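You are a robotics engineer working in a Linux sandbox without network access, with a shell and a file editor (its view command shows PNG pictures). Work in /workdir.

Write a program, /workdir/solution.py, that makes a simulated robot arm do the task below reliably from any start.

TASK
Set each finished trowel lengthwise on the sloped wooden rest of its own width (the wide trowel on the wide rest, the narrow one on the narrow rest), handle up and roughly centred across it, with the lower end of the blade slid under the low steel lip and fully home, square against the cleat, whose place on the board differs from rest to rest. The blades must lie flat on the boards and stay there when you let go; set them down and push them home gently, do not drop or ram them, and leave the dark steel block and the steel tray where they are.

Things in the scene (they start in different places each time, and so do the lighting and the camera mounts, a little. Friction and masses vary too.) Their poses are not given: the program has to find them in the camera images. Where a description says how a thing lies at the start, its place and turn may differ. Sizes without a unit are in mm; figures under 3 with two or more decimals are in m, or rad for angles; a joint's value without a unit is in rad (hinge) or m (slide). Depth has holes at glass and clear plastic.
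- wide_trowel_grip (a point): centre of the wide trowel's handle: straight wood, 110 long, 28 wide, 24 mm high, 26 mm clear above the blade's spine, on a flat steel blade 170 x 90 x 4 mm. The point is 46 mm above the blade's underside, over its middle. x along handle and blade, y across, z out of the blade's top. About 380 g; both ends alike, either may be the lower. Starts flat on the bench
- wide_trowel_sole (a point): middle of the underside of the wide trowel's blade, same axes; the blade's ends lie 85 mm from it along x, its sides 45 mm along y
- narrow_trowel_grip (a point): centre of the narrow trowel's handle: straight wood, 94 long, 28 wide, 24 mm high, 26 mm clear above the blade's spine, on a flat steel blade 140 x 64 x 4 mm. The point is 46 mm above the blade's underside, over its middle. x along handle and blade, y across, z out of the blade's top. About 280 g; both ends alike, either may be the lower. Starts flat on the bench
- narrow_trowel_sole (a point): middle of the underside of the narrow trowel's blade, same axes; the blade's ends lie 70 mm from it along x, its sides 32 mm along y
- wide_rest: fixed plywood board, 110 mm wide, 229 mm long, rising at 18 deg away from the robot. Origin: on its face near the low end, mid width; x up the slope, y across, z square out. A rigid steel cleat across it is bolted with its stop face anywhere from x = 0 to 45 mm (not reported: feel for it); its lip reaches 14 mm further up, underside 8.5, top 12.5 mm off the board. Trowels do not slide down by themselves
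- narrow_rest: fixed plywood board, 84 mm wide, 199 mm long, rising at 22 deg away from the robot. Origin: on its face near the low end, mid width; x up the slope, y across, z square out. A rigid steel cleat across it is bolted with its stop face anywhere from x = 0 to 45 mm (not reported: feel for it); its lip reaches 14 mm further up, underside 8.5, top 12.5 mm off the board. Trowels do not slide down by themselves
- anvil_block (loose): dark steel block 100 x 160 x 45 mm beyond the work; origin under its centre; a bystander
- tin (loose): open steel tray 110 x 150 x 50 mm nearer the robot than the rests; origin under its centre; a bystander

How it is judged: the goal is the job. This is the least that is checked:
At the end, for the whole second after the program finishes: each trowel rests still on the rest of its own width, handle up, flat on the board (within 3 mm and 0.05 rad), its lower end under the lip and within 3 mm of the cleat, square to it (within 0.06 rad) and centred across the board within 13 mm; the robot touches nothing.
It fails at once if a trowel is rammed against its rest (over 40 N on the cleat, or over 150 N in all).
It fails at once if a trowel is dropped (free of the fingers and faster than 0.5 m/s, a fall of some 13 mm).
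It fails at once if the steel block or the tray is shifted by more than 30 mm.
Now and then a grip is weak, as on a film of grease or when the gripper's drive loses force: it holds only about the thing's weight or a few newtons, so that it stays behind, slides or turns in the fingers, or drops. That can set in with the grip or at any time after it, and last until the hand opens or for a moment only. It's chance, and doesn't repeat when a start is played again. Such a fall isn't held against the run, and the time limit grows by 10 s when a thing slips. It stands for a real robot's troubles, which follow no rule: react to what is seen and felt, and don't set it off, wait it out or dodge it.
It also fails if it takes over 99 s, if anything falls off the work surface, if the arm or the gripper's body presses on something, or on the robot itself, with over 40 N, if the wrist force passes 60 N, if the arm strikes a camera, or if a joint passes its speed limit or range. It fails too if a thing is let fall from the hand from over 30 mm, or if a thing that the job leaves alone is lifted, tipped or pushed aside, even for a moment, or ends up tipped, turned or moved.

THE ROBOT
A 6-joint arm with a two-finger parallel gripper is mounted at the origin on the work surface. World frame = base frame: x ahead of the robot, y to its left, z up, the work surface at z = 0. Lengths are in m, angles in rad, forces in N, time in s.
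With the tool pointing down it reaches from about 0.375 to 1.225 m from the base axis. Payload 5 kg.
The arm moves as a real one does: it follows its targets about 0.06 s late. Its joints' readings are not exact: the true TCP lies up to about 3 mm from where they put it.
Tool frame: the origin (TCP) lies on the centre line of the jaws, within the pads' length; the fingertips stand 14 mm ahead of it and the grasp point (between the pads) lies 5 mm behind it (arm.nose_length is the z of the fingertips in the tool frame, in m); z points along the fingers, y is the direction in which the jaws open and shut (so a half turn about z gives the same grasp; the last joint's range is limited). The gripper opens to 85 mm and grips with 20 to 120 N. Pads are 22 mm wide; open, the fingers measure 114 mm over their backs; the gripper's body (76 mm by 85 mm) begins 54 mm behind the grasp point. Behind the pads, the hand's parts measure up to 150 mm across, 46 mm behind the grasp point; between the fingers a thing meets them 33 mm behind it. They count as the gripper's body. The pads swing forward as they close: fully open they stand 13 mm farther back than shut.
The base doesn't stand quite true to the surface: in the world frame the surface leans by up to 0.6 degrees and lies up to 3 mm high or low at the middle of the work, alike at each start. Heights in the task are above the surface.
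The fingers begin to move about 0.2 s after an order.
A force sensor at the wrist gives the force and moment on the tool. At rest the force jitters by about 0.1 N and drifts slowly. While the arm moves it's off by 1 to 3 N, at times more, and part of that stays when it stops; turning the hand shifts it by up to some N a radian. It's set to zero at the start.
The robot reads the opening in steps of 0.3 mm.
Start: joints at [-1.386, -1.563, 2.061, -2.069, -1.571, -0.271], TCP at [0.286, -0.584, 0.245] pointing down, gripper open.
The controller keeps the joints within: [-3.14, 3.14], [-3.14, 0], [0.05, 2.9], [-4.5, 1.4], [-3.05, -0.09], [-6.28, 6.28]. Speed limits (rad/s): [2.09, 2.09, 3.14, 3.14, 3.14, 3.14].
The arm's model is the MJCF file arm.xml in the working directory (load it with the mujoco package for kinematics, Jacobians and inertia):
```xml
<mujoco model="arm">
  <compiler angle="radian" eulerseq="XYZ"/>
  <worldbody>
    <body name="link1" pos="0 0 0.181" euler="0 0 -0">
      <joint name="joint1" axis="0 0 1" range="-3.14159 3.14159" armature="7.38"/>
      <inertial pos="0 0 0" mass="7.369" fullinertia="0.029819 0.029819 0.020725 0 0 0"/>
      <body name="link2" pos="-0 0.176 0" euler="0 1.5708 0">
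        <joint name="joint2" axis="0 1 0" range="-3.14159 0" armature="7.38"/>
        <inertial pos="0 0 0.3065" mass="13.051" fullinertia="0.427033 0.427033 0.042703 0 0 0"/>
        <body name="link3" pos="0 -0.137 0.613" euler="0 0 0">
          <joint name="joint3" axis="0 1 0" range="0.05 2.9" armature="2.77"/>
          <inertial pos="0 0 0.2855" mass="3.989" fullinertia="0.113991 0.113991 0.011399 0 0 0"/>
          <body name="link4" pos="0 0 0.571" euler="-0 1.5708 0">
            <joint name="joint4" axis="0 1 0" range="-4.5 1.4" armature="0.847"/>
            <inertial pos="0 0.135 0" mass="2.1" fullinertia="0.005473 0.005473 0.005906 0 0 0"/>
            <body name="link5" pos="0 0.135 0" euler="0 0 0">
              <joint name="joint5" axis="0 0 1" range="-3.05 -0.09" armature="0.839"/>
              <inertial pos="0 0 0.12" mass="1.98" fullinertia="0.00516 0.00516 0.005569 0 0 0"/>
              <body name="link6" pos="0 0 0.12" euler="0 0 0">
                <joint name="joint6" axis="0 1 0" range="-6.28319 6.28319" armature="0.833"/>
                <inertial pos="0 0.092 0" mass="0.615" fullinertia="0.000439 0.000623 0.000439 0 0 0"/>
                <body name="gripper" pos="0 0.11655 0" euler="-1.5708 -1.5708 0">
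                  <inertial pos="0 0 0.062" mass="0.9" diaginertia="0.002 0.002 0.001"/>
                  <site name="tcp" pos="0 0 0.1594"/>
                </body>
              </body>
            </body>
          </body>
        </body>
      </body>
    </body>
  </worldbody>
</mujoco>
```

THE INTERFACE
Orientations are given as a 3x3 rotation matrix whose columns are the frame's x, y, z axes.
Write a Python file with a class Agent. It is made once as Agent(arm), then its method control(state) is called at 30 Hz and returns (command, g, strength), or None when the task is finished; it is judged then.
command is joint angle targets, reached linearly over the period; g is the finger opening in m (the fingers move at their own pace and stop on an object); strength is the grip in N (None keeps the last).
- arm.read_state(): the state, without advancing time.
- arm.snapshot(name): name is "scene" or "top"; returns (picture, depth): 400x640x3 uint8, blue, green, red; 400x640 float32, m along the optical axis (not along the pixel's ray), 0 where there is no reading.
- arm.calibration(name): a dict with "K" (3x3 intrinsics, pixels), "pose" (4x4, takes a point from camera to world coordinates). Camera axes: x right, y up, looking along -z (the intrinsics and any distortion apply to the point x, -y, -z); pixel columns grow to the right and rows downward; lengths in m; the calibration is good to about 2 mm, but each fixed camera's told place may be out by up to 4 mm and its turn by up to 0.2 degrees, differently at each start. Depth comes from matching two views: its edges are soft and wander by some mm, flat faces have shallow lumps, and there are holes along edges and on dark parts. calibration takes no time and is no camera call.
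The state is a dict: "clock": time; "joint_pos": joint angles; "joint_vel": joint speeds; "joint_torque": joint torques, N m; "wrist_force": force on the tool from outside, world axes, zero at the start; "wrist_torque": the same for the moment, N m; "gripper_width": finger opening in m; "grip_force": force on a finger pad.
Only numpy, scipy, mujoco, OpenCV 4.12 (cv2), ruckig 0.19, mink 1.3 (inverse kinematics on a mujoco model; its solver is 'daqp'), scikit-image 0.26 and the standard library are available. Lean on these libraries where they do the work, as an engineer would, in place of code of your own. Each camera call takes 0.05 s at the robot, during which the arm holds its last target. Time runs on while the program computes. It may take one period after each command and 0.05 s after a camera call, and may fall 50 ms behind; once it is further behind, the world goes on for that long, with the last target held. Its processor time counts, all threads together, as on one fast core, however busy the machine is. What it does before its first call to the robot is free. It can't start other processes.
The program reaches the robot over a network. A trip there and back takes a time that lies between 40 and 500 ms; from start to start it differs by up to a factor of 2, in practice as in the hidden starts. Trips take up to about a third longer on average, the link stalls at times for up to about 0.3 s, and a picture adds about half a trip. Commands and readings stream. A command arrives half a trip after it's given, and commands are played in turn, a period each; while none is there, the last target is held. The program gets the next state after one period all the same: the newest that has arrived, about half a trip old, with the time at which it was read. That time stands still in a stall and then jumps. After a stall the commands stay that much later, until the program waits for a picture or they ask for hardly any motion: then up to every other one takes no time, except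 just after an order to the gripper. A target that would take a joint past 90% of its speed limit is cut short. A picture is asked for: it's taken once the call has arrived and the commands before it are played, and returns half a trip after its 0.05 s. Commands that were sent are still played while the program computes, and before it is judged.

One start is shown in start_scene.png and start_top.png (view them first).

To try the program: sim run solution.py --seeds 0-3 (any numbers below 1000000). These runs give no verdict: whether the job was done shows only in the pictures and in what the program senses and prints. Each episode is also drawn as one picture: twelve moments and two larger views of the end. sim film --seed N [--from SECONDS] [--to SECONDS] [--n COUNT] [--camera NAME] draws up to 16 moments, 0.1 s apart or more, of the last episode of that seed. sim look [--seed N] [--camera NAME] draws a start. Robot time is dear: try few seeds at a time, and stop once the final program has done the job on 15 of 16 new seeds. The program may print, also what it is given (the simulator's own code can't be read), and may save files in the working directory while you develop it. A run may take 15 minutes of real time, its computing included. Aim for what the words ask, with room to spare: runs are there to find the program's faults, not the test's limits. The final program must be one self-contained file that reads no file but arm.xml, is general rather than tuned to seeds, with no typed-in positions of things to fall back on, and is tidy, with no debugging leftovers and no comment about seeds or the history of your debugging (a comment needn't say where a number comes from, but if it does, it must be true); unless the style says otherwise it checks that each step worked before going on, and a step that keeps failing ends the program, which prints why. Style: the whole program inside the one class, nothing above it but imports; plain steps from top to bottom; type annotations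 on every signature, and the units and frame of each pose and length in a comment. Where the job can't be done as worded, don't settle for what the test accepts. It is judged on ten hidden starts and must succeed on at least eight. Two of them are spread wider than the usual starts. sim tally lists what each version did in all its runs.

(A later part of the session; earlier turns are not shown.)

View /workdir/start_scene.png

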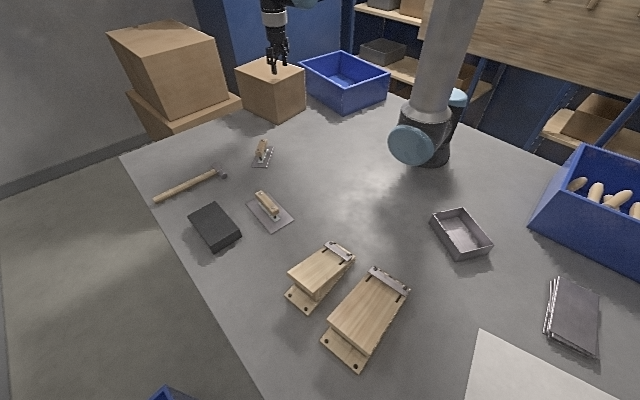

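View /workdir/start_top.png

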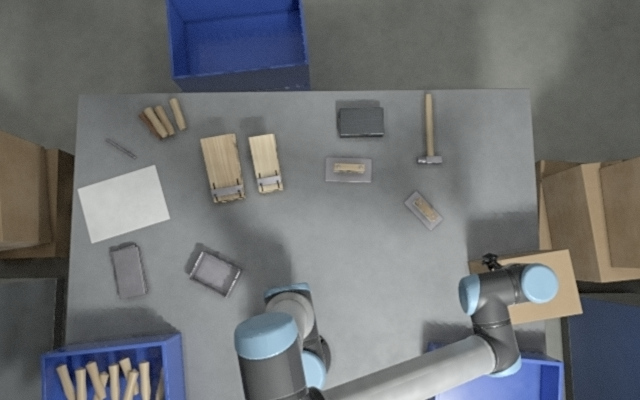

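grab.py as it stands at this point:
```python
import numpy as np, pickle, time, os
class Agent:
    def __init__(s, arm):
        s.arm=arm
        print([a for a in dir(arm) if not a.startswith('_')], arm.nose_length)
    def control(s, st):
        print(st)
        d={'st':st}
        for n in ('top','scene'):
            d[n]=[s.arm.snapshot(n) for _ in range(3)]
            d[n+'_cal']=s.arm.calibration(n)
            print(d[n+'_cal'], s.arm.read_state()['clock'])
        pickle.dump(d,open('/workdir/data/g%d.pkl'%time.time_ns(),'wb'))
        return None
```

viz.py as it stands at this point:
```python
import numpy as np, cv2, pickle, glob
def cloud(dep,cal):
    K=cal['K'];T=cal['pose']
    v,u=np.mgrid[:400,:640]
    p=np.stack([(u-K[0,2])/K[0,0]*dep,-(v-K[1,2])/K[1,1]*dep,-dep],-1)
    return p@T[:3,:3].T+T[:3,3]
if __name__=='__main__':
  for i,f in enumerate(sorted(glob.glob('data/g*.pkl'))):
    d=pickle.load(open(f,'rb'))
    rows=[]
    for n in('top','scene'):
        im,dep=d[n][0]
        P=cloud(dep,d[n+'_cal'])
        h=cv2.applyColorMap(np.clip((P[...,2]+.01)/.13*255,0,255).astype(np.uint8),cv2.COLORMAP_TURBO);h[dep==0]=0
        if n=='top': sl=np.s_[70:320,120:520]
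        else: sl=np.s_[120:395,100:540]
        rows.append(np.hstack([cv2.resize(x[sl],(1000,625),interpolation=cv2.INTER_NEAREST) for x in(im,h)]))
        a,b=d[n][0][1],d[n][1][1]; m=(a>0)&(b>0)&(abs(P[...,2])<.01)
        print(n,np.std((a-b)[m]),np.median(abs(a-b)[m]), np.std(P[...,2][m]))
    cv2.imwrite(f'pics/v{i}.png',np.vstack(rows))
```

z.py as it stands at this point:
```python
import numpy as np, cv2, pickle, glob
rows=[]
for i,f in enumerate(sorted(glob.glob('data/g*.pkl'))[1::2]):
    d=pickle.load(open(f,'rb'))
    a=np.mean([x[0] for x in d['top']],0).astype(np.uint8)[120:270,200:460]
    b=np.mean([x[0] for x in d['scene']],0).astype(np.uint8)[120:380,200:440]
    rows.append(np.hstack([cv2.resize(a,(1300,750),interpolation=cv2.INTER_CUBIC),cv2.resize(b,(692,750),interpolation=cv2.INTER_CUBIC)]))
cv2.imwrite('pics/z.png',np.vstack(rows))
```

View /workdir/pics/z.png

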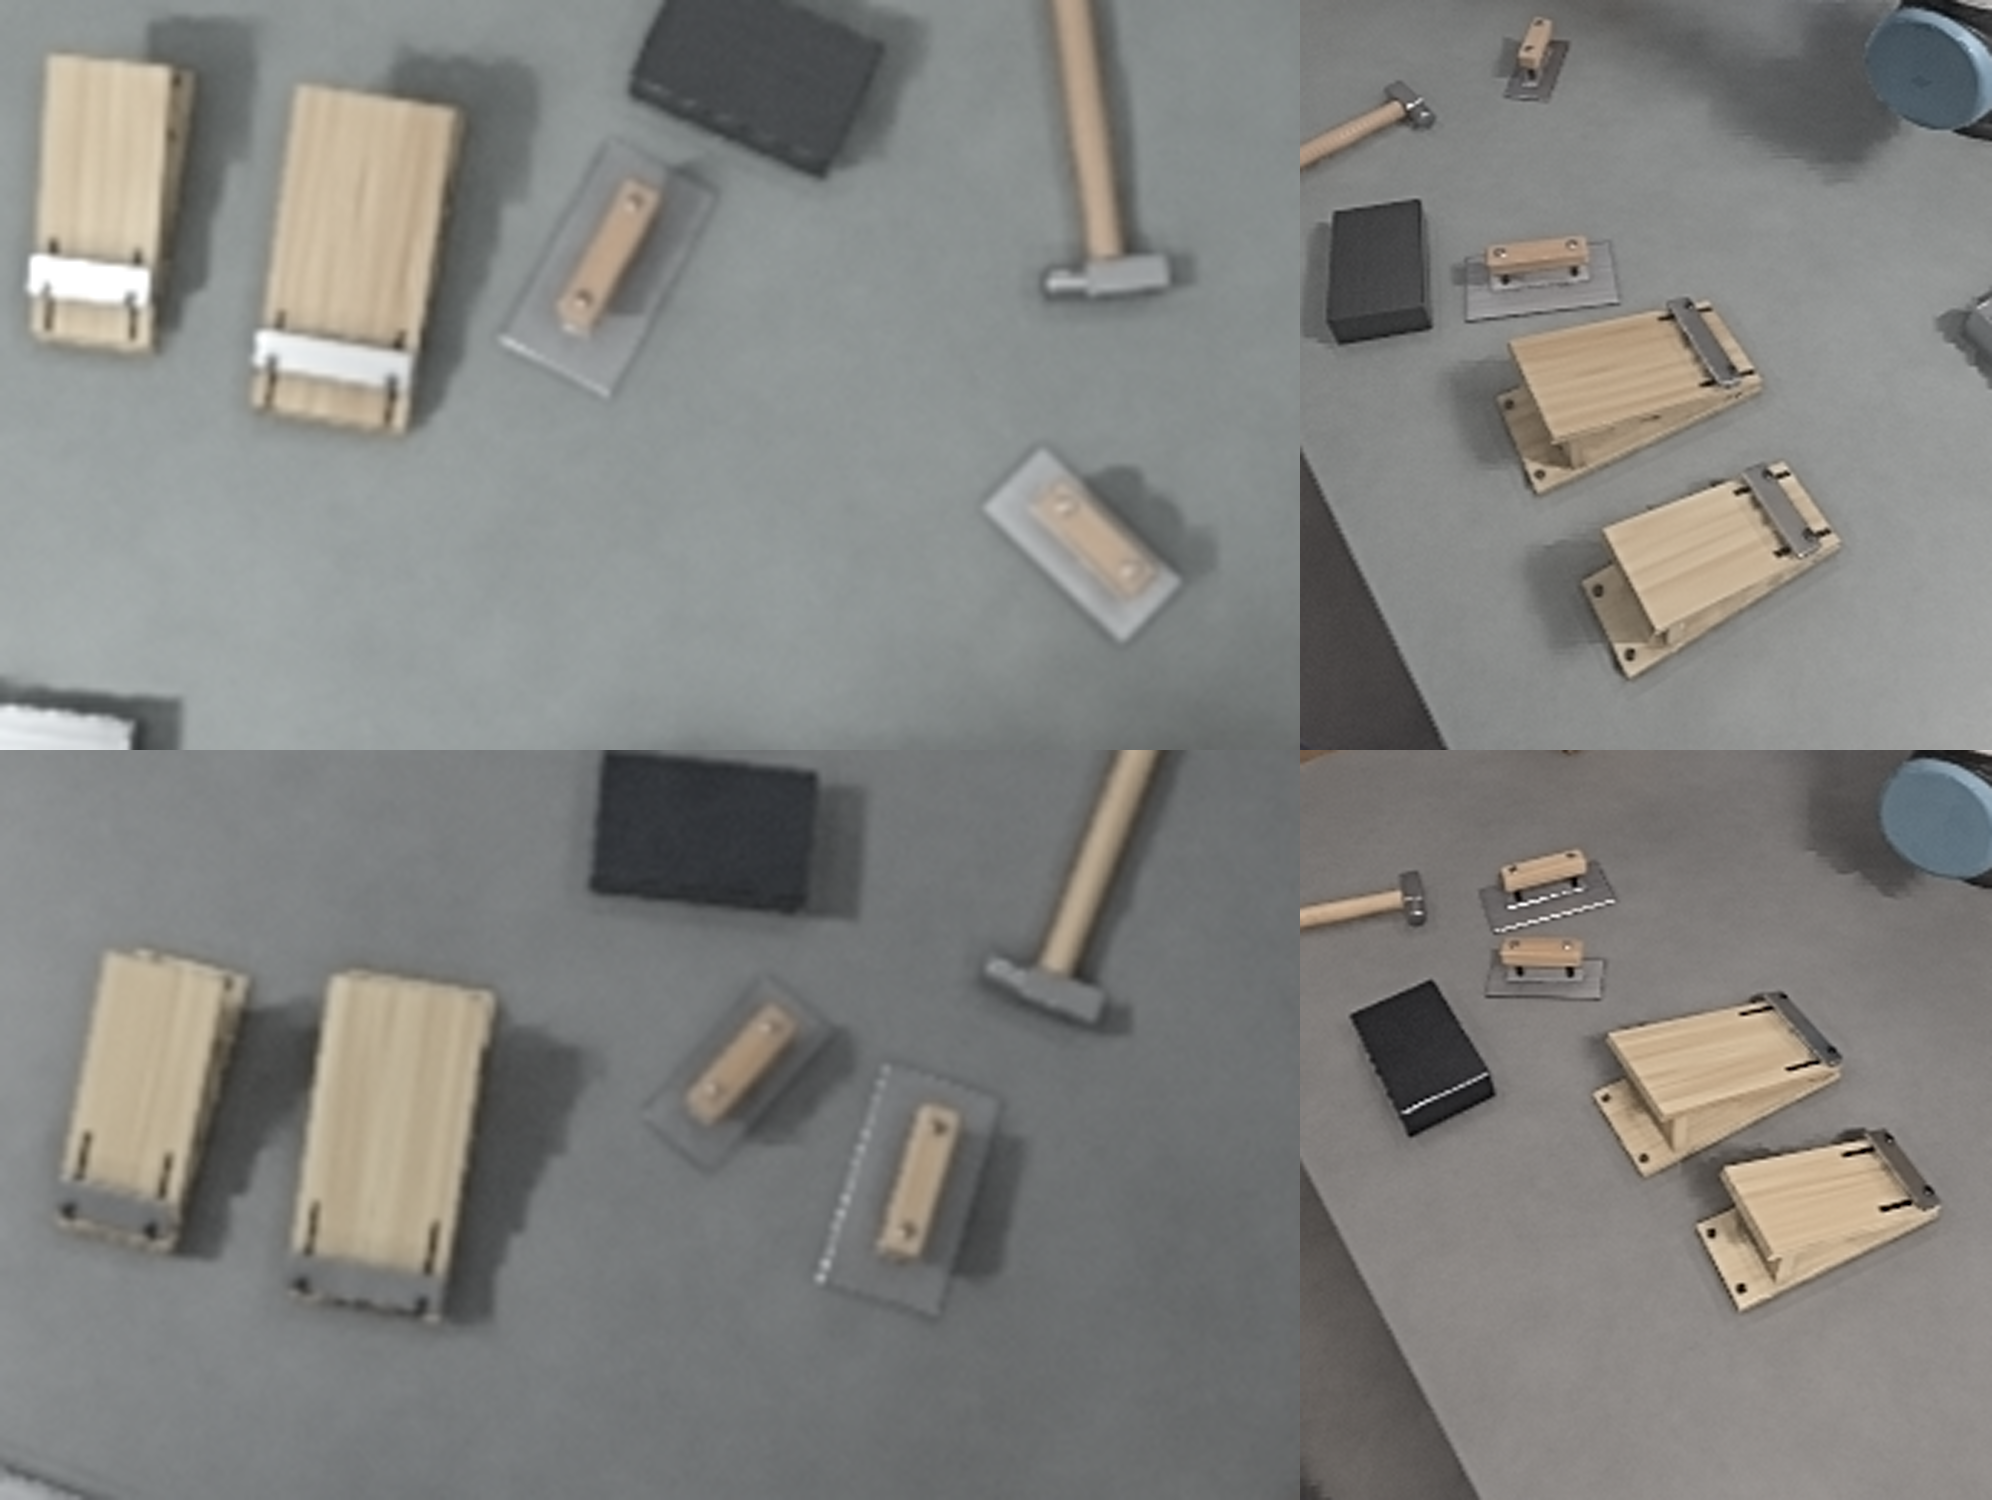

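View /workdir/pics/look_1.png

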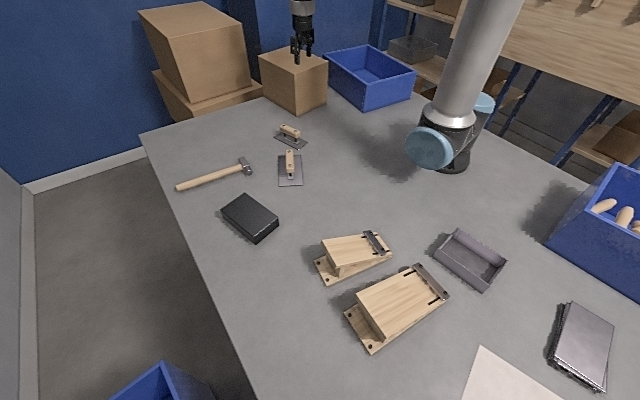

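```bash
cd /workdir; sed -i 's/range(3)/range(2)/; /print(/d' grab.py; sim run grab.py --seeds 4-11 | grep -c ran
cat > pl.py <<'E'
from viz import *
for f in sorted(glob.glob('data/g*.pkl')):
    d=pickle.load(open(f,'rb')); s=''
    for n in('top','scene'):
        P=cloud(d[n][0][1],d[n+'_cal']).reshape(-1,3)
        P=P[(P[:,0]>.3)&(P[:,0]<.95)&(abs(P[:,1])<.55)&(abs(P[:,2])<.03)]
        A=np.c_[P[:,0]-.65,P[:,1],np.ones(len(P))];k=np.ones(len(P),bool)
        for t in(.015,.01,.008,.008):
            c=np.linalg.lstsq(A[k],P[k,2],rcond=None)[0];k=abs(A@c-P[:,2])<t
        s+=f'{n} {np.round(c*1000,1)} sd {np.std((A@c-P[:,2])[k])*1000:.1f}  '
    print(s)
ims=[pickle.load(open(f,'rb'))['top'][0][0][60:330,110:530] for f in sorted(glob.glob('data/g*.pkl'))]
cv2.imwrite('pics/all.png',np.vstack([np.hstack(ims[i:i+4]) for i in(0,4,8)]))
E
python3 pl.py
```

View /workdir/pics/all.png

```text
8
top [-3.   8.9 -9.1] sd 4.0  scene [-2.4  6.8  1.3] sd 1.9  
top [-0.1  6.2 -2.7] sd 4.0  scene [-6.3  7.5 -0.6] sd 2.0  
top [-2.4  3.9  6.9] sd 4.0  scene [-2.5  3.5  0.1] sd 2.0  
top [0.8 5.  7.5] sd 4.0  scene [-1.9  8.8 -3.6] sd 2.1  
top [-4.5  6.6 -5.1] sd 4.0  scene [-5.7  4.3  4.3] sd 2.0  
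top [-4.7  3.5  5.4] sd 4.0  scene [-1.6  4.9  3.5] sd 2.0  
top [-3.5  5.2  4.4] sd 4.1  scene [-5.2  5.5  0.6] sd 2.0  
top [-1.6  6.2 -3.1] sd 4.0  scene [-5.6  5.3  4.1] sd 2.0  
top [-3.3  6.1  1.4] sd 4.0  scene [-1.8  7.8 -1.3] sd 2.0  
top [-1.8  4.5 -5. ] sd 4.0  scene [-1.1  2.5  1.4] sd 2.0  
top [-6.5  3.5  4.6] sd 4.0  scene [-5.2  4.3 -2.3] sd 2.0  
top [-4.   7.9  2.7] sd 4.0  scene [-0.1  5.6 -1.8] sd 2.0
```

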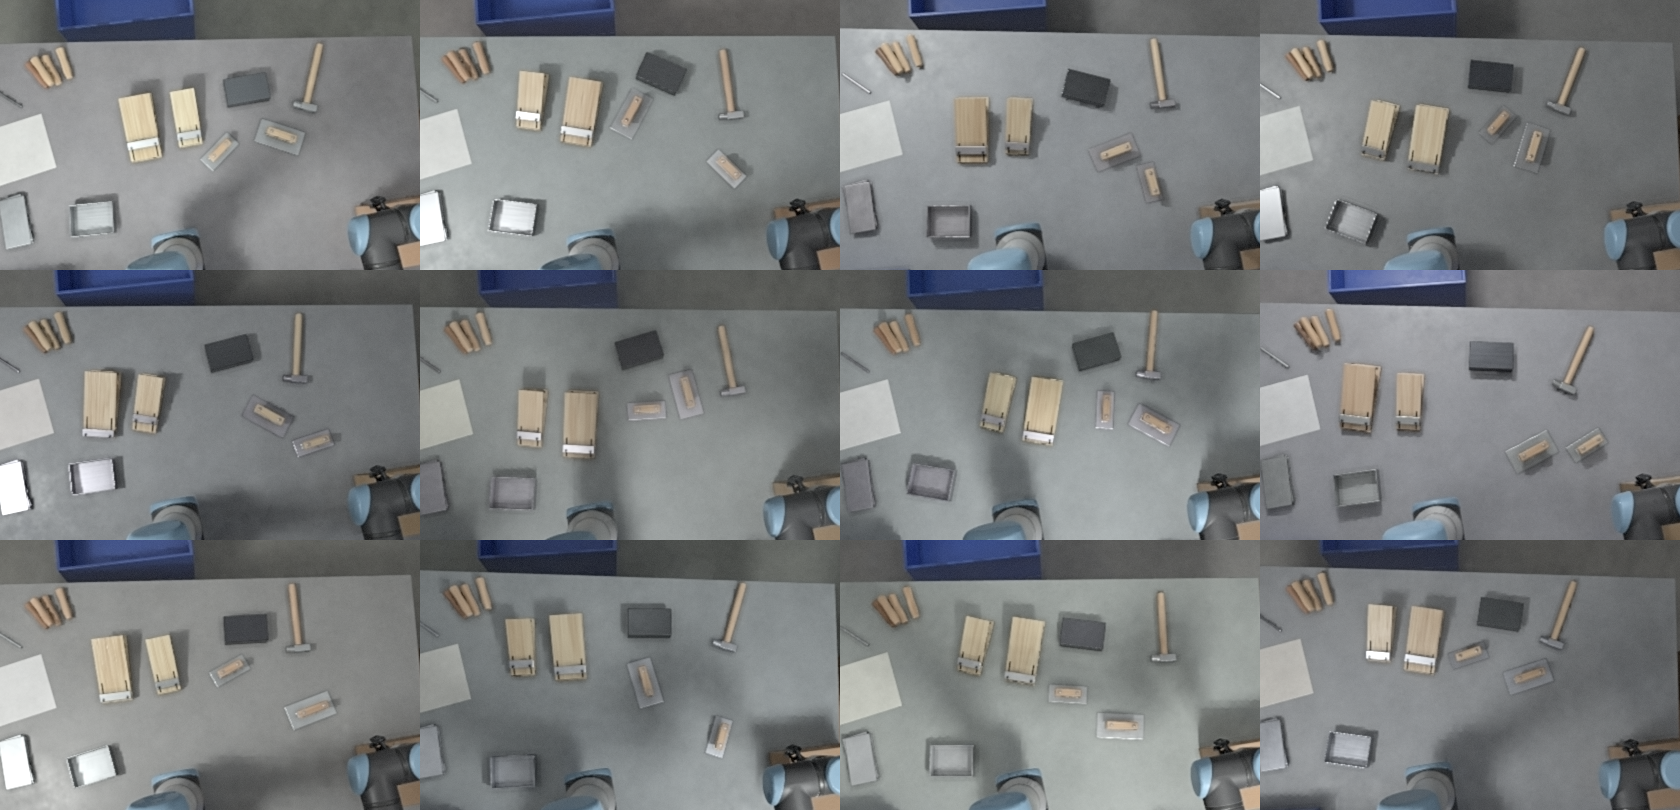

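```bash
cd /workdir; cat > geo.py <<'E'
from viz import *
from scipy.optimize import least_squares
from scipy.spatial.transform import Rotation as Rot
import itertools,sys
C=np.array(list(itertools.product((0,1),repeat=3)))
def box(lo,hi): return np.array(lo)+C*(np.array(hi)-np.array(lo))
def view(d,n):
    im=np.mean([x[0] for x in d[n]],0);dep=d[n][0][1];cal=d[n+'_cal']
    P=cloud(dep,cal);Q=P[(P[...,0]>.3)&(P[...,0]<.95)&(abs(P[...,1])<.55)&(abs(P[...,2])<.03)]
    A=np.c_[Q[:,0]-.65,Q[:,1],np.ones(len(Q))];k=np.ones(len(Q),bool)
    for t in(.015,.01,.008,.008):
        c=np.linalg.lstsq(A[k],Q[k,2],rcond=None)[0];k=abs(A@c-Q[:,2])<t
    T=cal['pose'].copy();R=Rot.from_rotvec([-c[1],c[0],0]).as_matrix()
    T[:3,:3]=R@T[:3,:3];T[2,3]-=0.0005+(-.003)*(T[0,3]-.65)+.0056*T[1,3]
    P=cloud(dep,dict(K=cal['K'],pose=T));m=(P[...,0]>.3)&(P[...,0]<.95)&(abs(P[...,1])<.55)&(abs(P[...,2])<.02)
    s=T[2,3]/(T[2,3]-np.median(P[m][:,2]));P=cloud(dep*s,dict(K=cal['K'],pose=T))
    ch=(im[...,2]-im[...,0])/(im.sum(-1)+10);ch-=np.median(ch[m])
    return dict(P=P,ch=ch,w=np.clip(ch/.12,0,1),K=cal['K'],T=T,im=im,ok=dep>0)
def proj(v,X):
    p=(X-v['T'][:3,3])@v['T'][:3,:3];K=v['K']
    return np.c_[K[0,2]+K[0,0]*p[:,0]/-p[:,2],K[1,2]-K[1,1]*p[:,1]/-p[:,2]]
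def sd(uv,px):
    h=uv[cv2.convexHull(uv.astype(np.float32),returnPoints=False)[:,0]];e=np.roll(h,-1,0)-h
    n=np.c_[e[:,1],-e[:,0]]/np.linalg.norm(e,axis=1)[:,None]
    return (px@n.T-(n*h).sum(1)).max(1)
def parts(p,g,L,W,a):
    x,y,yaw,cl=p;h0,t,b0,b1,bw,bt,cb,cw=g
    Rz=Rot.from_euler('z',yaw).as_matrix();R=Rz@Rot.from_euler('y',-a).as_matrix();o=np.array([x,y,h0])
    post=box([(L-.045)*np.cos(a),-W/2+.008,-h0],[(L-.03)*np.cos(a),W/2-.008,(L-.045)*np.sin(a)-.005])
    return [box([0,-W/2,-t],[L,W/2,0])@R.T+o,box([b0,-W/2-bw,-h0],[L*np.cos(a)+b1,W/2+bw,bt-h0])@Rz.T+o,post@Rz.T+o,box([cl-cb,-W/2-cw,0],[cl+.014,W/2+cw,.0125])@R.T+o]
def model(v,ps,px):
    d=[sd(proj(v,b),px) for b in ps]
    return np.clip(.5-np.maximum(np.min(d[:3],0),-d[3])/2,0,1)
if __name__=='__main__':
  out=[]
  for f in sorted(glob.glob('data/g*.pkl')):
    d=pickle.load(open(f,'rb'));V=[view(d,n) for n in('top','scene')];v=V[0]
    n,lab=cv2.connectedComponents(((v['w']>.5)&(v['P'][...,2]>.02)).astype(np.uint8))
    for i in range(1,n):
        Q=v['P'][(lab==i)&v['ok']]
        if len(Q)<500 or not .09<np.percentile(Q[:,2],95)<.14 or Q[:,0].mean()<.4:continue
        (cx,cy),(a,b),an=cv2.minAreaRect(Q[:,:2].astype(np.float32))
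        L,W,al=(.229,.11,np.radians(18)) if len(Q)>1150 else (.199,.084,np.radians(22))
        yaw=(np.radians(an)+np.pi/4)%(np.pi/2)-np.pi/4
        top=np.percentile(Q[:,:2]@[np.cos(yaw),np.sin(yaw)],99)-np.dot([cx,cy],[np.cos(yaw),np.sin(yaw)])-L*np.cos(al)
        p0=[cx+top*np.cos(yaw),cy+top*np.sin(yaw),yaw,.035];g0=[.04,.012,0,0,0,.012,.014,0]
        px=[]
        for u in V:
            m=np.zeros((400,640),np.uint8);cv2.fillConvexPoly(m,cv2.convexHull(proj(u,np.vstack(parts(p0,g0,L,W,al))).astype(np.int32)),1)
            px.append(np.argwhere(cv2.dilate(m,np.ones((11,11))))[:,::-1])
        def res(z):
            return np.concatenate([model(u,parts([z[2*k],z[2*k+1],z[4+k],z[6]],z[7:],L,W,al),px[k])-u['w'][px[k][:,1],px[k][:,0]] for k,u in enumerate(V)]+[(z[7:]-g0)*20])
        z=np.r_[p0[:2],p0[:2],yaw,yaw,.035,g0]
        r=least_squares(res,z,x_scale=[.01]*4+[.1]*2+[.01]*9,loss='soft_l1',f_scale=.3,max_nfev=40);z=r.x
        R=Rot.from_euler('ZY',[z[5],-al]).as_matrix();l=(V[1]['P']-[z[2],z[3],z[7]])@R;k=(l[...,0]>.09)&(l[...,0]<L-.015)&(abs(l[...,1])<W/2-.015)&(abs(l[...,2])<.015)
        print(len(Q),W,np.round(z[:2],3),'d',np.round((z[2:4]-z[:2])*1e3,1),'yaw',np.round(z[4:6],3),'cl %.1f'%(z[6]*1e3),np.round(z[7:]*1e3,1),'dz %.1f'%(1e3*np.median(l[k][:,2])),round(r.cost))
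        if len(out)<8:
          for k,u in enumerate(V):
            ps=parts([z[2*k],z[2*k+1],z[4+k],z[6]],z[7:],L,W,al);c=proj(u,ps[0]).mean(0).astype(int)-[55,55 if k==0 else 45]
            im=cv2.warpAffine(u['im'].astype(np.uint8),np.float32([[4,0,-4*c[0]],[0,4,-4*c[1]]]),(440,440),flags=cv2.INTER_CUBIC)
            for b in ps: cv2.polylines(im,[cv2.convexHull(((proj(u,b)-c)*4).astype(np.int32))],True,(0,0,255))
            out.append(im)
  cv2.imwrite('pics/geo.png',np.vstack([np.hstack(out[:4]),np.hstack(out[4:8])]))
E
python3 geo.py
```

View /workdir/pics/geo.png

```text
726 0.084 [ 0.568 -0.015] d [-10.8   1.2] yaw [0.154 0.191] cl 38.8 [15.9  0.5  5.9 19.6 -3.8 25.3 28.5  4.9] dz 3.5 205
1301 0.11 [0.526 0.149] d [-21.9  -6.2] yaw [0.163 0.164] cl 51.8 [  2.7  22.5  -1.4  21.6  -3.1 -35.4  17.6   3.3] dz 14.2 249
939 0.084 [0.63  0.276] d [-18.6  -2. ] yaw [-0.129 -0.129] cl 39.6 [  2.8  20.3   0.1  23.5  -3.6 -29.7  15.    2. ] dz 14.1 220
2091 0.11 [ 0.439 -1.155] d [29.  51.2] yaw [0.107 0.114] cl 30.7 [122.2  94.1 -29.2  30.1  24.1  81.  -14.   28.5] dz nan 19
1509 0.11 [0.483 0.222] d [-20.2  -3.3] yaw [0.034 0.035] cl 36.5 [  9.3  13.   -4.4  14.2  -3.3 -57.6  10.1   0.7] dz 11.8 126
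1771 0.11 [ 0.436 -1.158] d [35.7 77.1] yaw [0.099 0.078] cl 44.2 [123.6  89.6 -15.7  32.3  23.3  76.5 -14.   27.9] dz nan 24
1748 0.11 [0.486 0.308] d [-12.4   7.7] yaw [-0.082 -0.075] cl 14.1 [ 26.8  24.5  27.9  23.8  -1.8 -13.4  17.2   1.5] dz -3.9 258
927 0.084 [0.507 0.146] d [-6.8 13.1] yaw [-0.164 -0.15 ] cl 37.3 [23.1  9.4 -4.5 18.9 -2.7 14.9 13.7  0.3] dz 0.9 158
2426 0.11 [ 0.438 -1.139] d [52.7 99.3] yaw [0.126 0.097] cl 45.1 [145.8  95.5 -31.8  31.6  11.8 106.4 -14.   27.3] dz nan 21
988 0.084 [0.462 0.264] d [-7.8 15.7] yaw [-0.057 -0.079] cl 33.8 [28.  12.7 -1.7 17.  -5.9 25.5 18.8  1.3] dz -3.0 198
1583 0.11 [0.422 0.089] d [-6.7 12.7] yaw [-0.044 -0.031] cl 29.2 [28.9 10.8 -0.2 18.3 -5.8 23.6 20.3  1.8] dz -3.5 200
933 0.084 [0.511 0.137] d [21.7 23.1] yaw [-0.235 -0.277] cl 34.9 [57.8 -0.   1.4  5.8 -9.7 23.6 19.5 -0.9] dz nan 248
1576 0.11 [ 0.47  -0.022] d [-7.7  4.2] yaw [-0.16  -0.129] cl 21.6 [24.1 16.9 12.2 24.3  0.   7.2 15.9  4.7] dz -1.5 145
1879 0.11 [ 0.429 -1.165] d [40.2 77.6] yaw [ 0.112 -0.005] cl 38.0 [128.4 100.3 -57.9  34.6  36.3  63.6 -14.   48.3] dz nan 19
985 0.084 [0.502 0.151] d [-1.3 15.7] yaw [-0.019 -0.021] cl 33.7 [28.9  9.5 -2.4 19.8 -3.8 24.9 18.2  1.8] dz -4.3 131
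1299 0.11 [ 0.434 -1.155] d [31.4 56.3] yaw [0.046 0.081] cl 43.9 [117.4  82.7 -21.2  29.6  26.2  73.5 -14.5  31.6] dz -6.7 25
1604 0.11 [0.521 0.251] d [-25.2   3.9] yaw [0.098 0.105] cl 22.9 [ 20.2  30.5   8.6  26.4  -4.3 -26.6  22.    4. ] dz 0.6 268
777 0.084 [0.553 0.062] d [-17.6   8.1] yaw [0.174 0.19 ] cl 33.8 [17.  11.8  2.4 21.1 -6.  18.8 24.9  2.4] dz 4.7 205
1013 0.084 [0.594 0.295] d [-11.5   4. ] yaw [0.085 0.076] cl 34.2 [ 15.4  14.2  -4.1  20.   -0.4 -15.7  13.5   3.4] dz 6.4 167
947 0.084 [0.618 0.232] d [-2.8  9.4] yaw [-0.24  -0.227] cl 31.0 [24.   6.1 -1.  18.3 -4.8 21.1 16.2 -1.6] dz 1.1 231
1480 0.11 [0.578 0.051] d [-4.2  3.7] yaw [-0.182 -0.152] cl 23.2 [17.6  9.7  9.8 21.  -3.8 14.3 21.4  0. ] dz 6.6 262
1748 0.11 [ 0.431 -1.124] d [47.8 94.5] yaw [ 0.121 -0.007] cl 39.2 [147.8 104.2 -41.3  35.2   2.8  96.6 -14.   12.4] dz nan 14
752 0.084 [0.626 0.235] d [-11.3  14.5] yaw [-0.043 -0.049] cl 26.9 [15.  14.2 -0.5 24.1 -3.2  9.6 26.8  0.7] dz 7.4 287
1433 0.11 [0.593 0.088] d [-14.7  10.6] yaw [-0.13  -0.136] cl 41.0 [14.6 15.8 -2.1 23.4 -1.5 -2.9 18.3  3. ] dz 9.3 209
numpy/_core/fromnumeric.py:3860: RuntimeWarning: Mean of empty slice.
  return _methods._mean(a, axis=axis, dtype=dtype,
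numpy/_core/_methods.py:144: RuntimeWarning: invalid value encountered in scalar divide
  ret = ret.dtype.type(ret / rcount)
```

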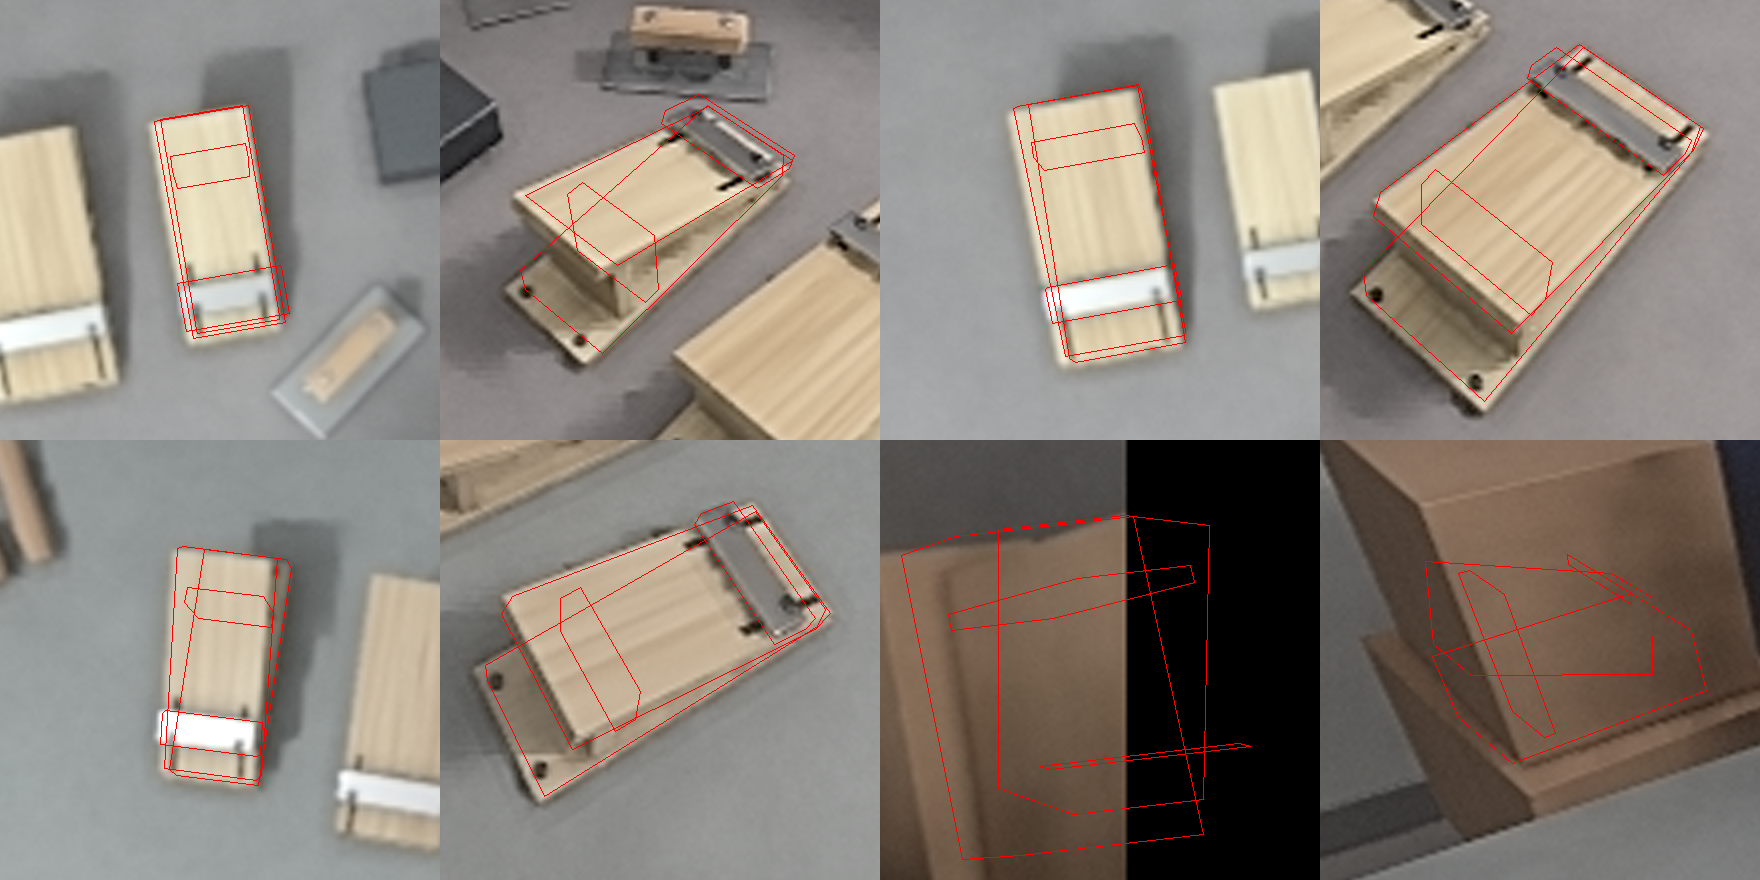

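```bash
cd /workdir; cat > w.py <<'E'
from geo import *
rows=[]
for f in sorted(glob.glob('data/g*.pkl'))[0:12:4]:
    d=pickle.load(open(f,'rb'));V=[view(d,n) for n in('top','scene')]
    r=[]
    for v,sl in zip(V,(np.s_[110:250,190:430],np.s_[170:380,250:430])):
        g=np.clip(v['ch'][sl]/.25*230+25,0,255).astype(np.uint8)
        r.append(cv2.resize(cv2.applyColorMap(g,cv2.COLORMAP_TURBO),None,fx=560/g.shape[0],fy=560/g.shape[0],interpolation=cv2.INTER_NEAREST))
    r.append(cv2.resize(v['im'][sl].astype(np.uint8),r[-1].shape[1::-1],interpolation=cv2.INTER_CUBIC))
    rows.append(np.hstack(r))
cv2.imwrite('pics/w.png',np.vstack(rows))
E
python3 w.py
```

View /workdir/pics/w.png

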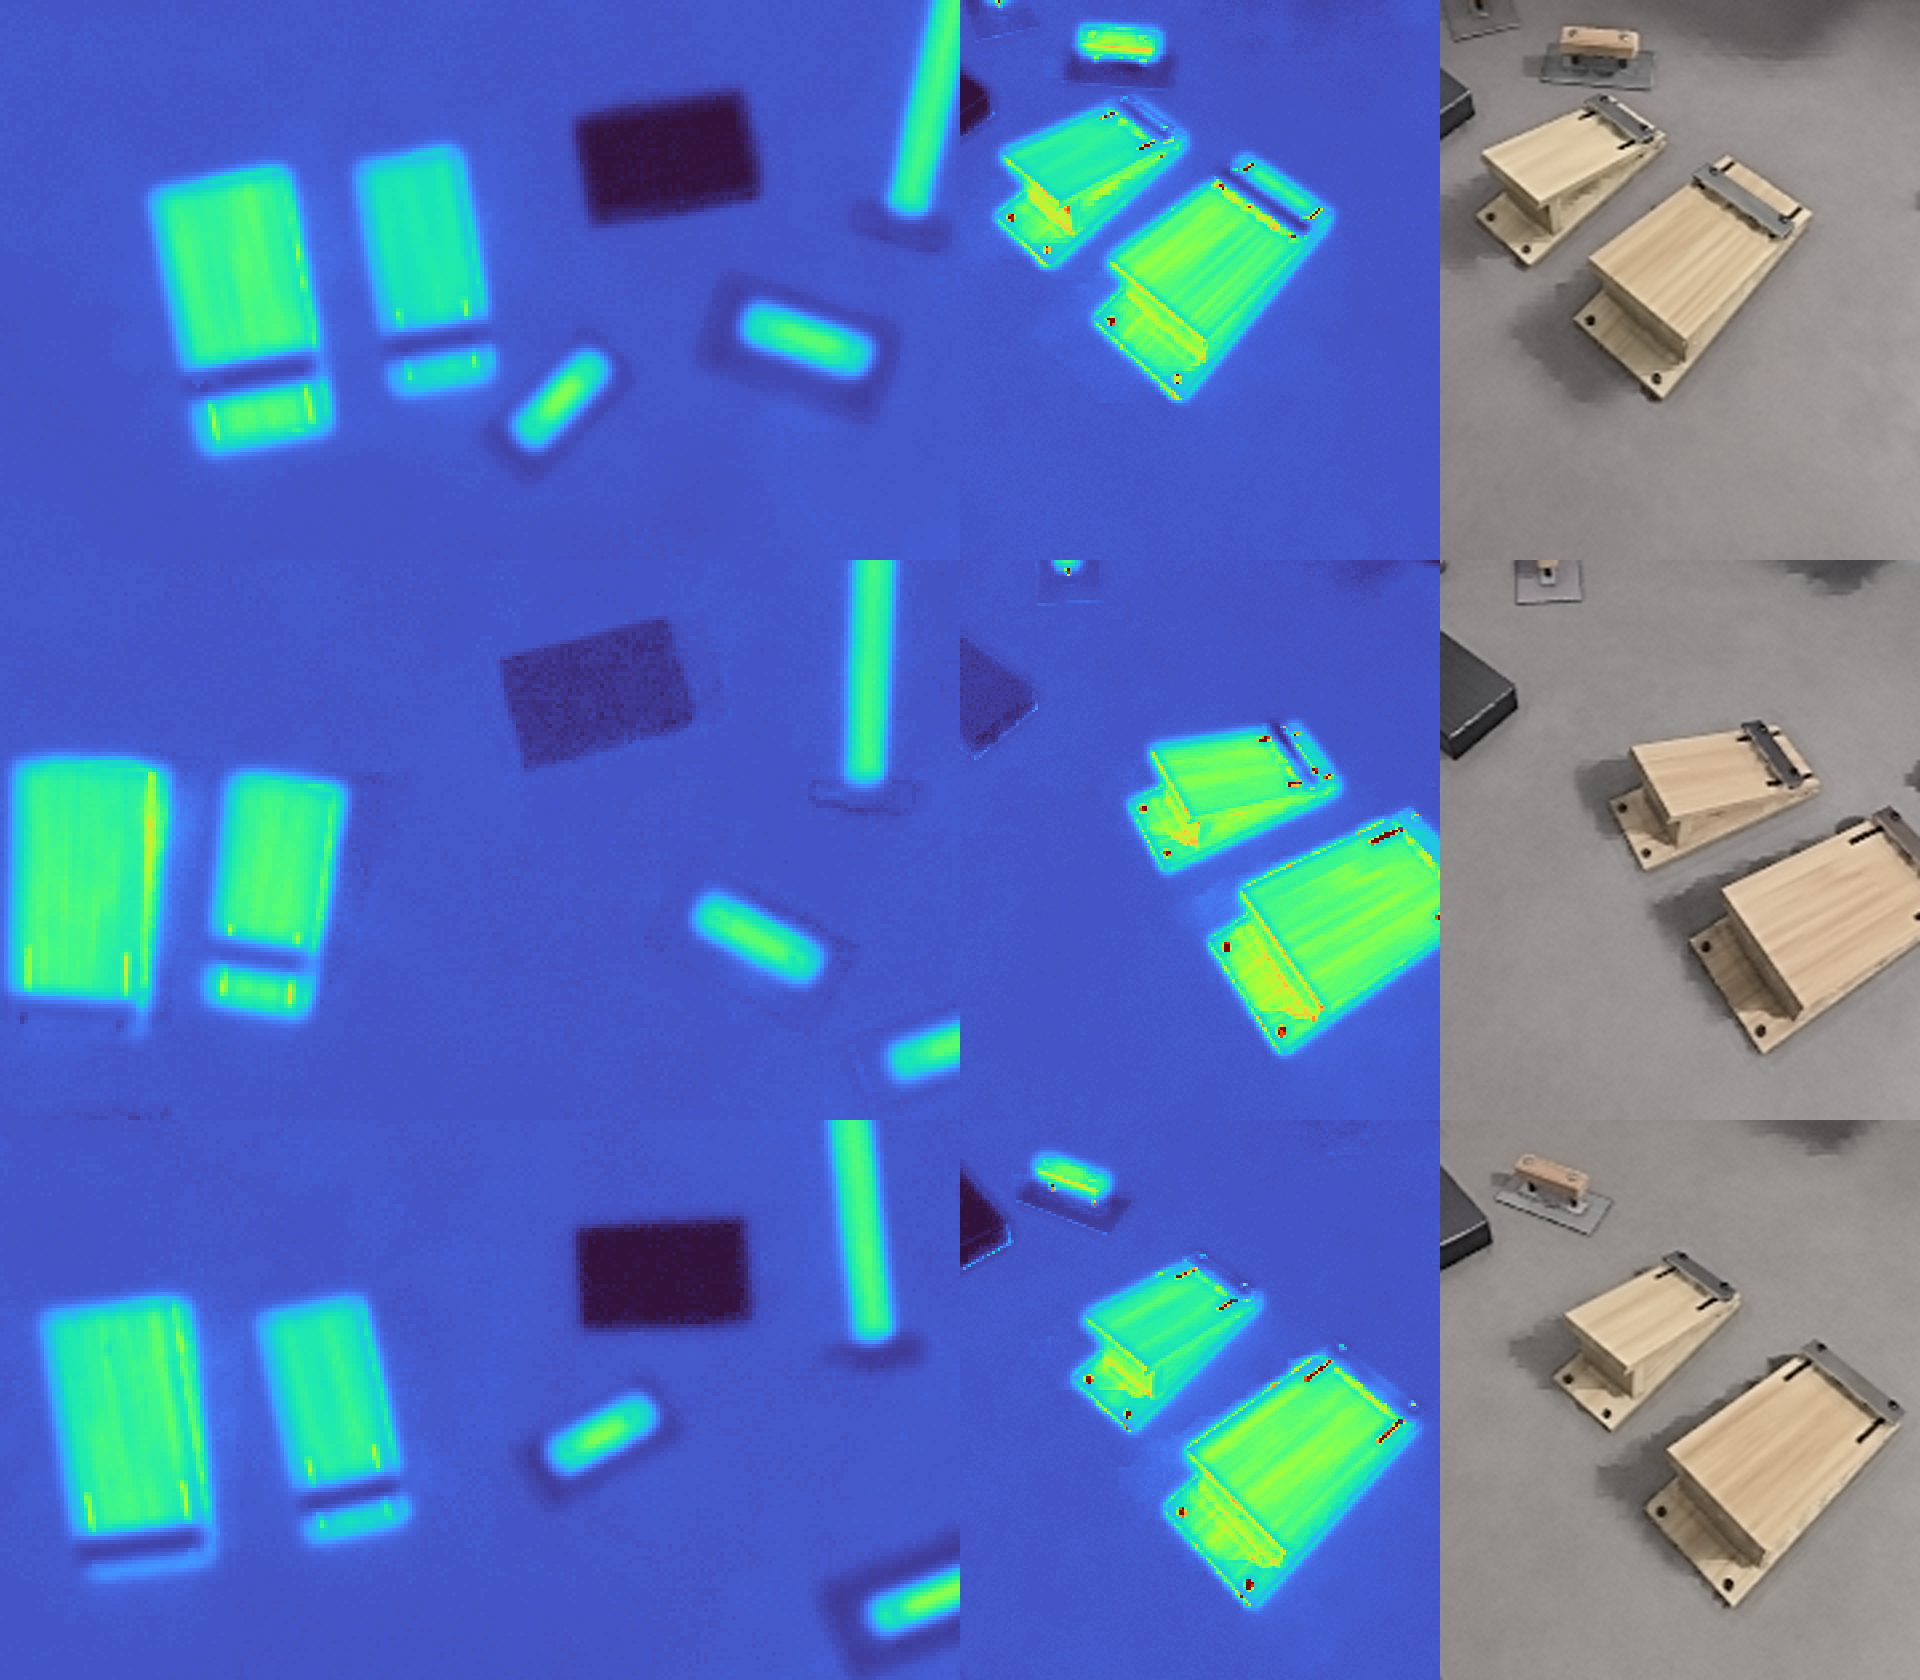

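```bash
cd /workdir; python3 - <<'E'
s=open('geo.py').read()
s=s.replace("ch=(im[...,2]-im[...,0])/(im.sum(-1)+10)","ch=(im[...,2]-im[...,0])/(cv2.GaussianBlur(im.sum(-1),(0,0),1.5)+10)")
s=s.replace("return np.clip(.5-np.maximum(np.min(d[:3],0),-d[3])/2,0,1)","return expit(-np.min(d[:3],0)/.9)*expit(d[3]/.9)")
s=s.replace("import itertools","from scipy.special import expit\nimport itertools")
s=s.replace("v['w']>.5","v['ch']>.04").replace("Q[:,0].mean()<.4","Q[:,0].mean()<.4 or abs(Q[:,1].mean())>.6")
s=s.replace("-u['w'][px[k][:,1],px[k][:,0]]","-u['ch'][px[k][:,1],px[k][:,0]]/amp[k]").replace("        def res(z):","        amp=[np.percentile(u['ch'][p[:,1],p[:,0]],75) for u,p in zip(V,px)]\n        def res(z):")
s=s.replace("g0=[.04,.012,0,0,0,.012,.014,0]","g0=[.025,.012,0,0.02,0,.012,.014,0]").replace("(z[7:]-g0)*20","(z[7:]-g0)*np.array([50,500,300,50,300,500,200,200])")
s=s.replace("len(Q)>1150","min(a,b)>.11").replace("print(len(Q),","print(len(Q),round(min(a,b),3),")
s=s.replace("min(a,b)>.11","len(Q)>1200")
open('geo.py','w').write(s)
E
python3 geo.py
```

View /workdir/pics/geo.png

```text
1021 0.094 0.084 [ 0.57  -0.011] d [-4.   1.3] yaw [0.151 0.157] cl 30.2 [24.2 14.  -8.7 27.4  5.3  5.6 12.   2.7] dz -0.9 44
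1417 0.128 0.11 [0.52 0.15] d [-1.6  2.3] yaw [0.162 0.165] cl 49.9 [26.  12.4 -5.7 24.7  1.7 11.   9.3  2.1] dz -1.2 45
1041 0.102 0.084 [0.623 0.274] d [-3.3  2.2] yaw [-0.13  -0.127] cl 37.5 [29.4 12.3 -4.  24.3  1.7 12.   5.2  0.3] dz -3.9 31
1871 0.13 0.11 [0.485 0.308] d [-5.  10.6] yaw [-0.091 -0.077] cl 9.5 [38.7 21.5  0.9 26.7 -0.  12.3 14.6  4. ] dz -13.2 56
1011 0.098 0.084 [0.504 0.151] d [-4.3  6.6] yaw [-0.169 -0.159] cl 37.2 [25.6 12.3 -5.  24.2  1.7 11.2  4.7 -0.7] dz -1.3 23
1070 0.102 0.084 [0.461 0.269] d [-4.6  6.3] yaw [-0.075 -0.071] cl 32.7 [30.6 12.3 -6.2 22.8  0.5 12.2 11.2  0.5] dz -4.5 21
1694 0.122 0.11 [0.421 0.092] d [-6.3  5.2] yaw [-0.045 -0.03 ] cl 28.8 [29.1 13.4 -2.7 24.9  0.5 12.  15.5  1.2] dz -4.0 25
987 0.101 0.084 [0.512 0.14 ] d [16.2 10.7] yaw [-0.223 -0.236] cl 33.0 [62.1 12.  -1.4 11.4  0.  12.7 11.7  6.2] dz nan 87
1615 0.118 0.11 [ 0.466 -0.022] d [-2.7  2.4] yaw [-0.155 -0.117] cl 23.8 [28.8 14.9  5.5 27.5  2.8 11.6 14.2  3.7] dz -5.4 31
1071 0.098 0.084 [0.504 0.154] d [-2.3 10.4] yaw [-0.027 -0.031] cl 27.6 [27.6 12.1 -5.5 23.5  0.2 12.1  9.3 -0.1] dz -2.8 22
1782 0.125 0.11 [0.523 0.252] d [-14.5   7.8] yaw [0.093 0.1  ] cl 16.1 [33.4 18.6 -0.8 26.4  0.1 12.1 16.6  2.8] dz -7.9 46
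990 0.091 0.084 [0.554 0.066] d [-16.6   3.8] yaw [0.183 0.195] cl 25.3 [27.9 17.8 -5.2 26.8  3.3 11.6 11.1  2.5] dz -4.6 35
1059 0.102 0.084 [0.589 0.293] d [1.3 6.8] yaw [0.074 0.073] cl 33.0 [31.  11.6 -3.8 21.1  1.2 11.9  6.2  2.4] dz -4.8 35
1083 0.104 0.084 [0.617 0.236] d [-3.5  2.9] yaw [-0.241 -0.24 ] cl 30.1 [27.6 11.7 -3.2 24.7  1.4 11.7  9.6 -1.2] dz -2.4 41
1672 0.124 0.11 [0.58  0.051] d [-4.3  2.8] yaw [-0.169 -0.165] cl 16.8 [28.5 12.  -0.7 25.9  1.7 11.5 15.3  0.3] dz -3.3 84
1128 0.099 0.084 [0.627 0.238] d [-9.8 11.6] yaw [-0.059 -0.052] cl 15.6 [28.6 15.4 -4.6 27.4  2.  11.9 14.1  2.1] dz -3.9 37
1541 0.128 0.11 [0.59  0.092] d [-9.2  8. ] yaw [-0.13  -0.121] cl 41.4 [23.8 12.3 -3.3 26.4  2.6  7.8 12.2  2. ] dz 1.3 38
numpy/_core/fromnumeric.py:3860: RuntimeWarning: Mean of empty slice.
  return _methods._mean(a, axis=axis, dtype=dtype,
numpy/_core/_methods.py:144: RuntimeWarning: invalid value encountered in scalar divide
  ret = ret.dtype.type(ret / rcount)
```

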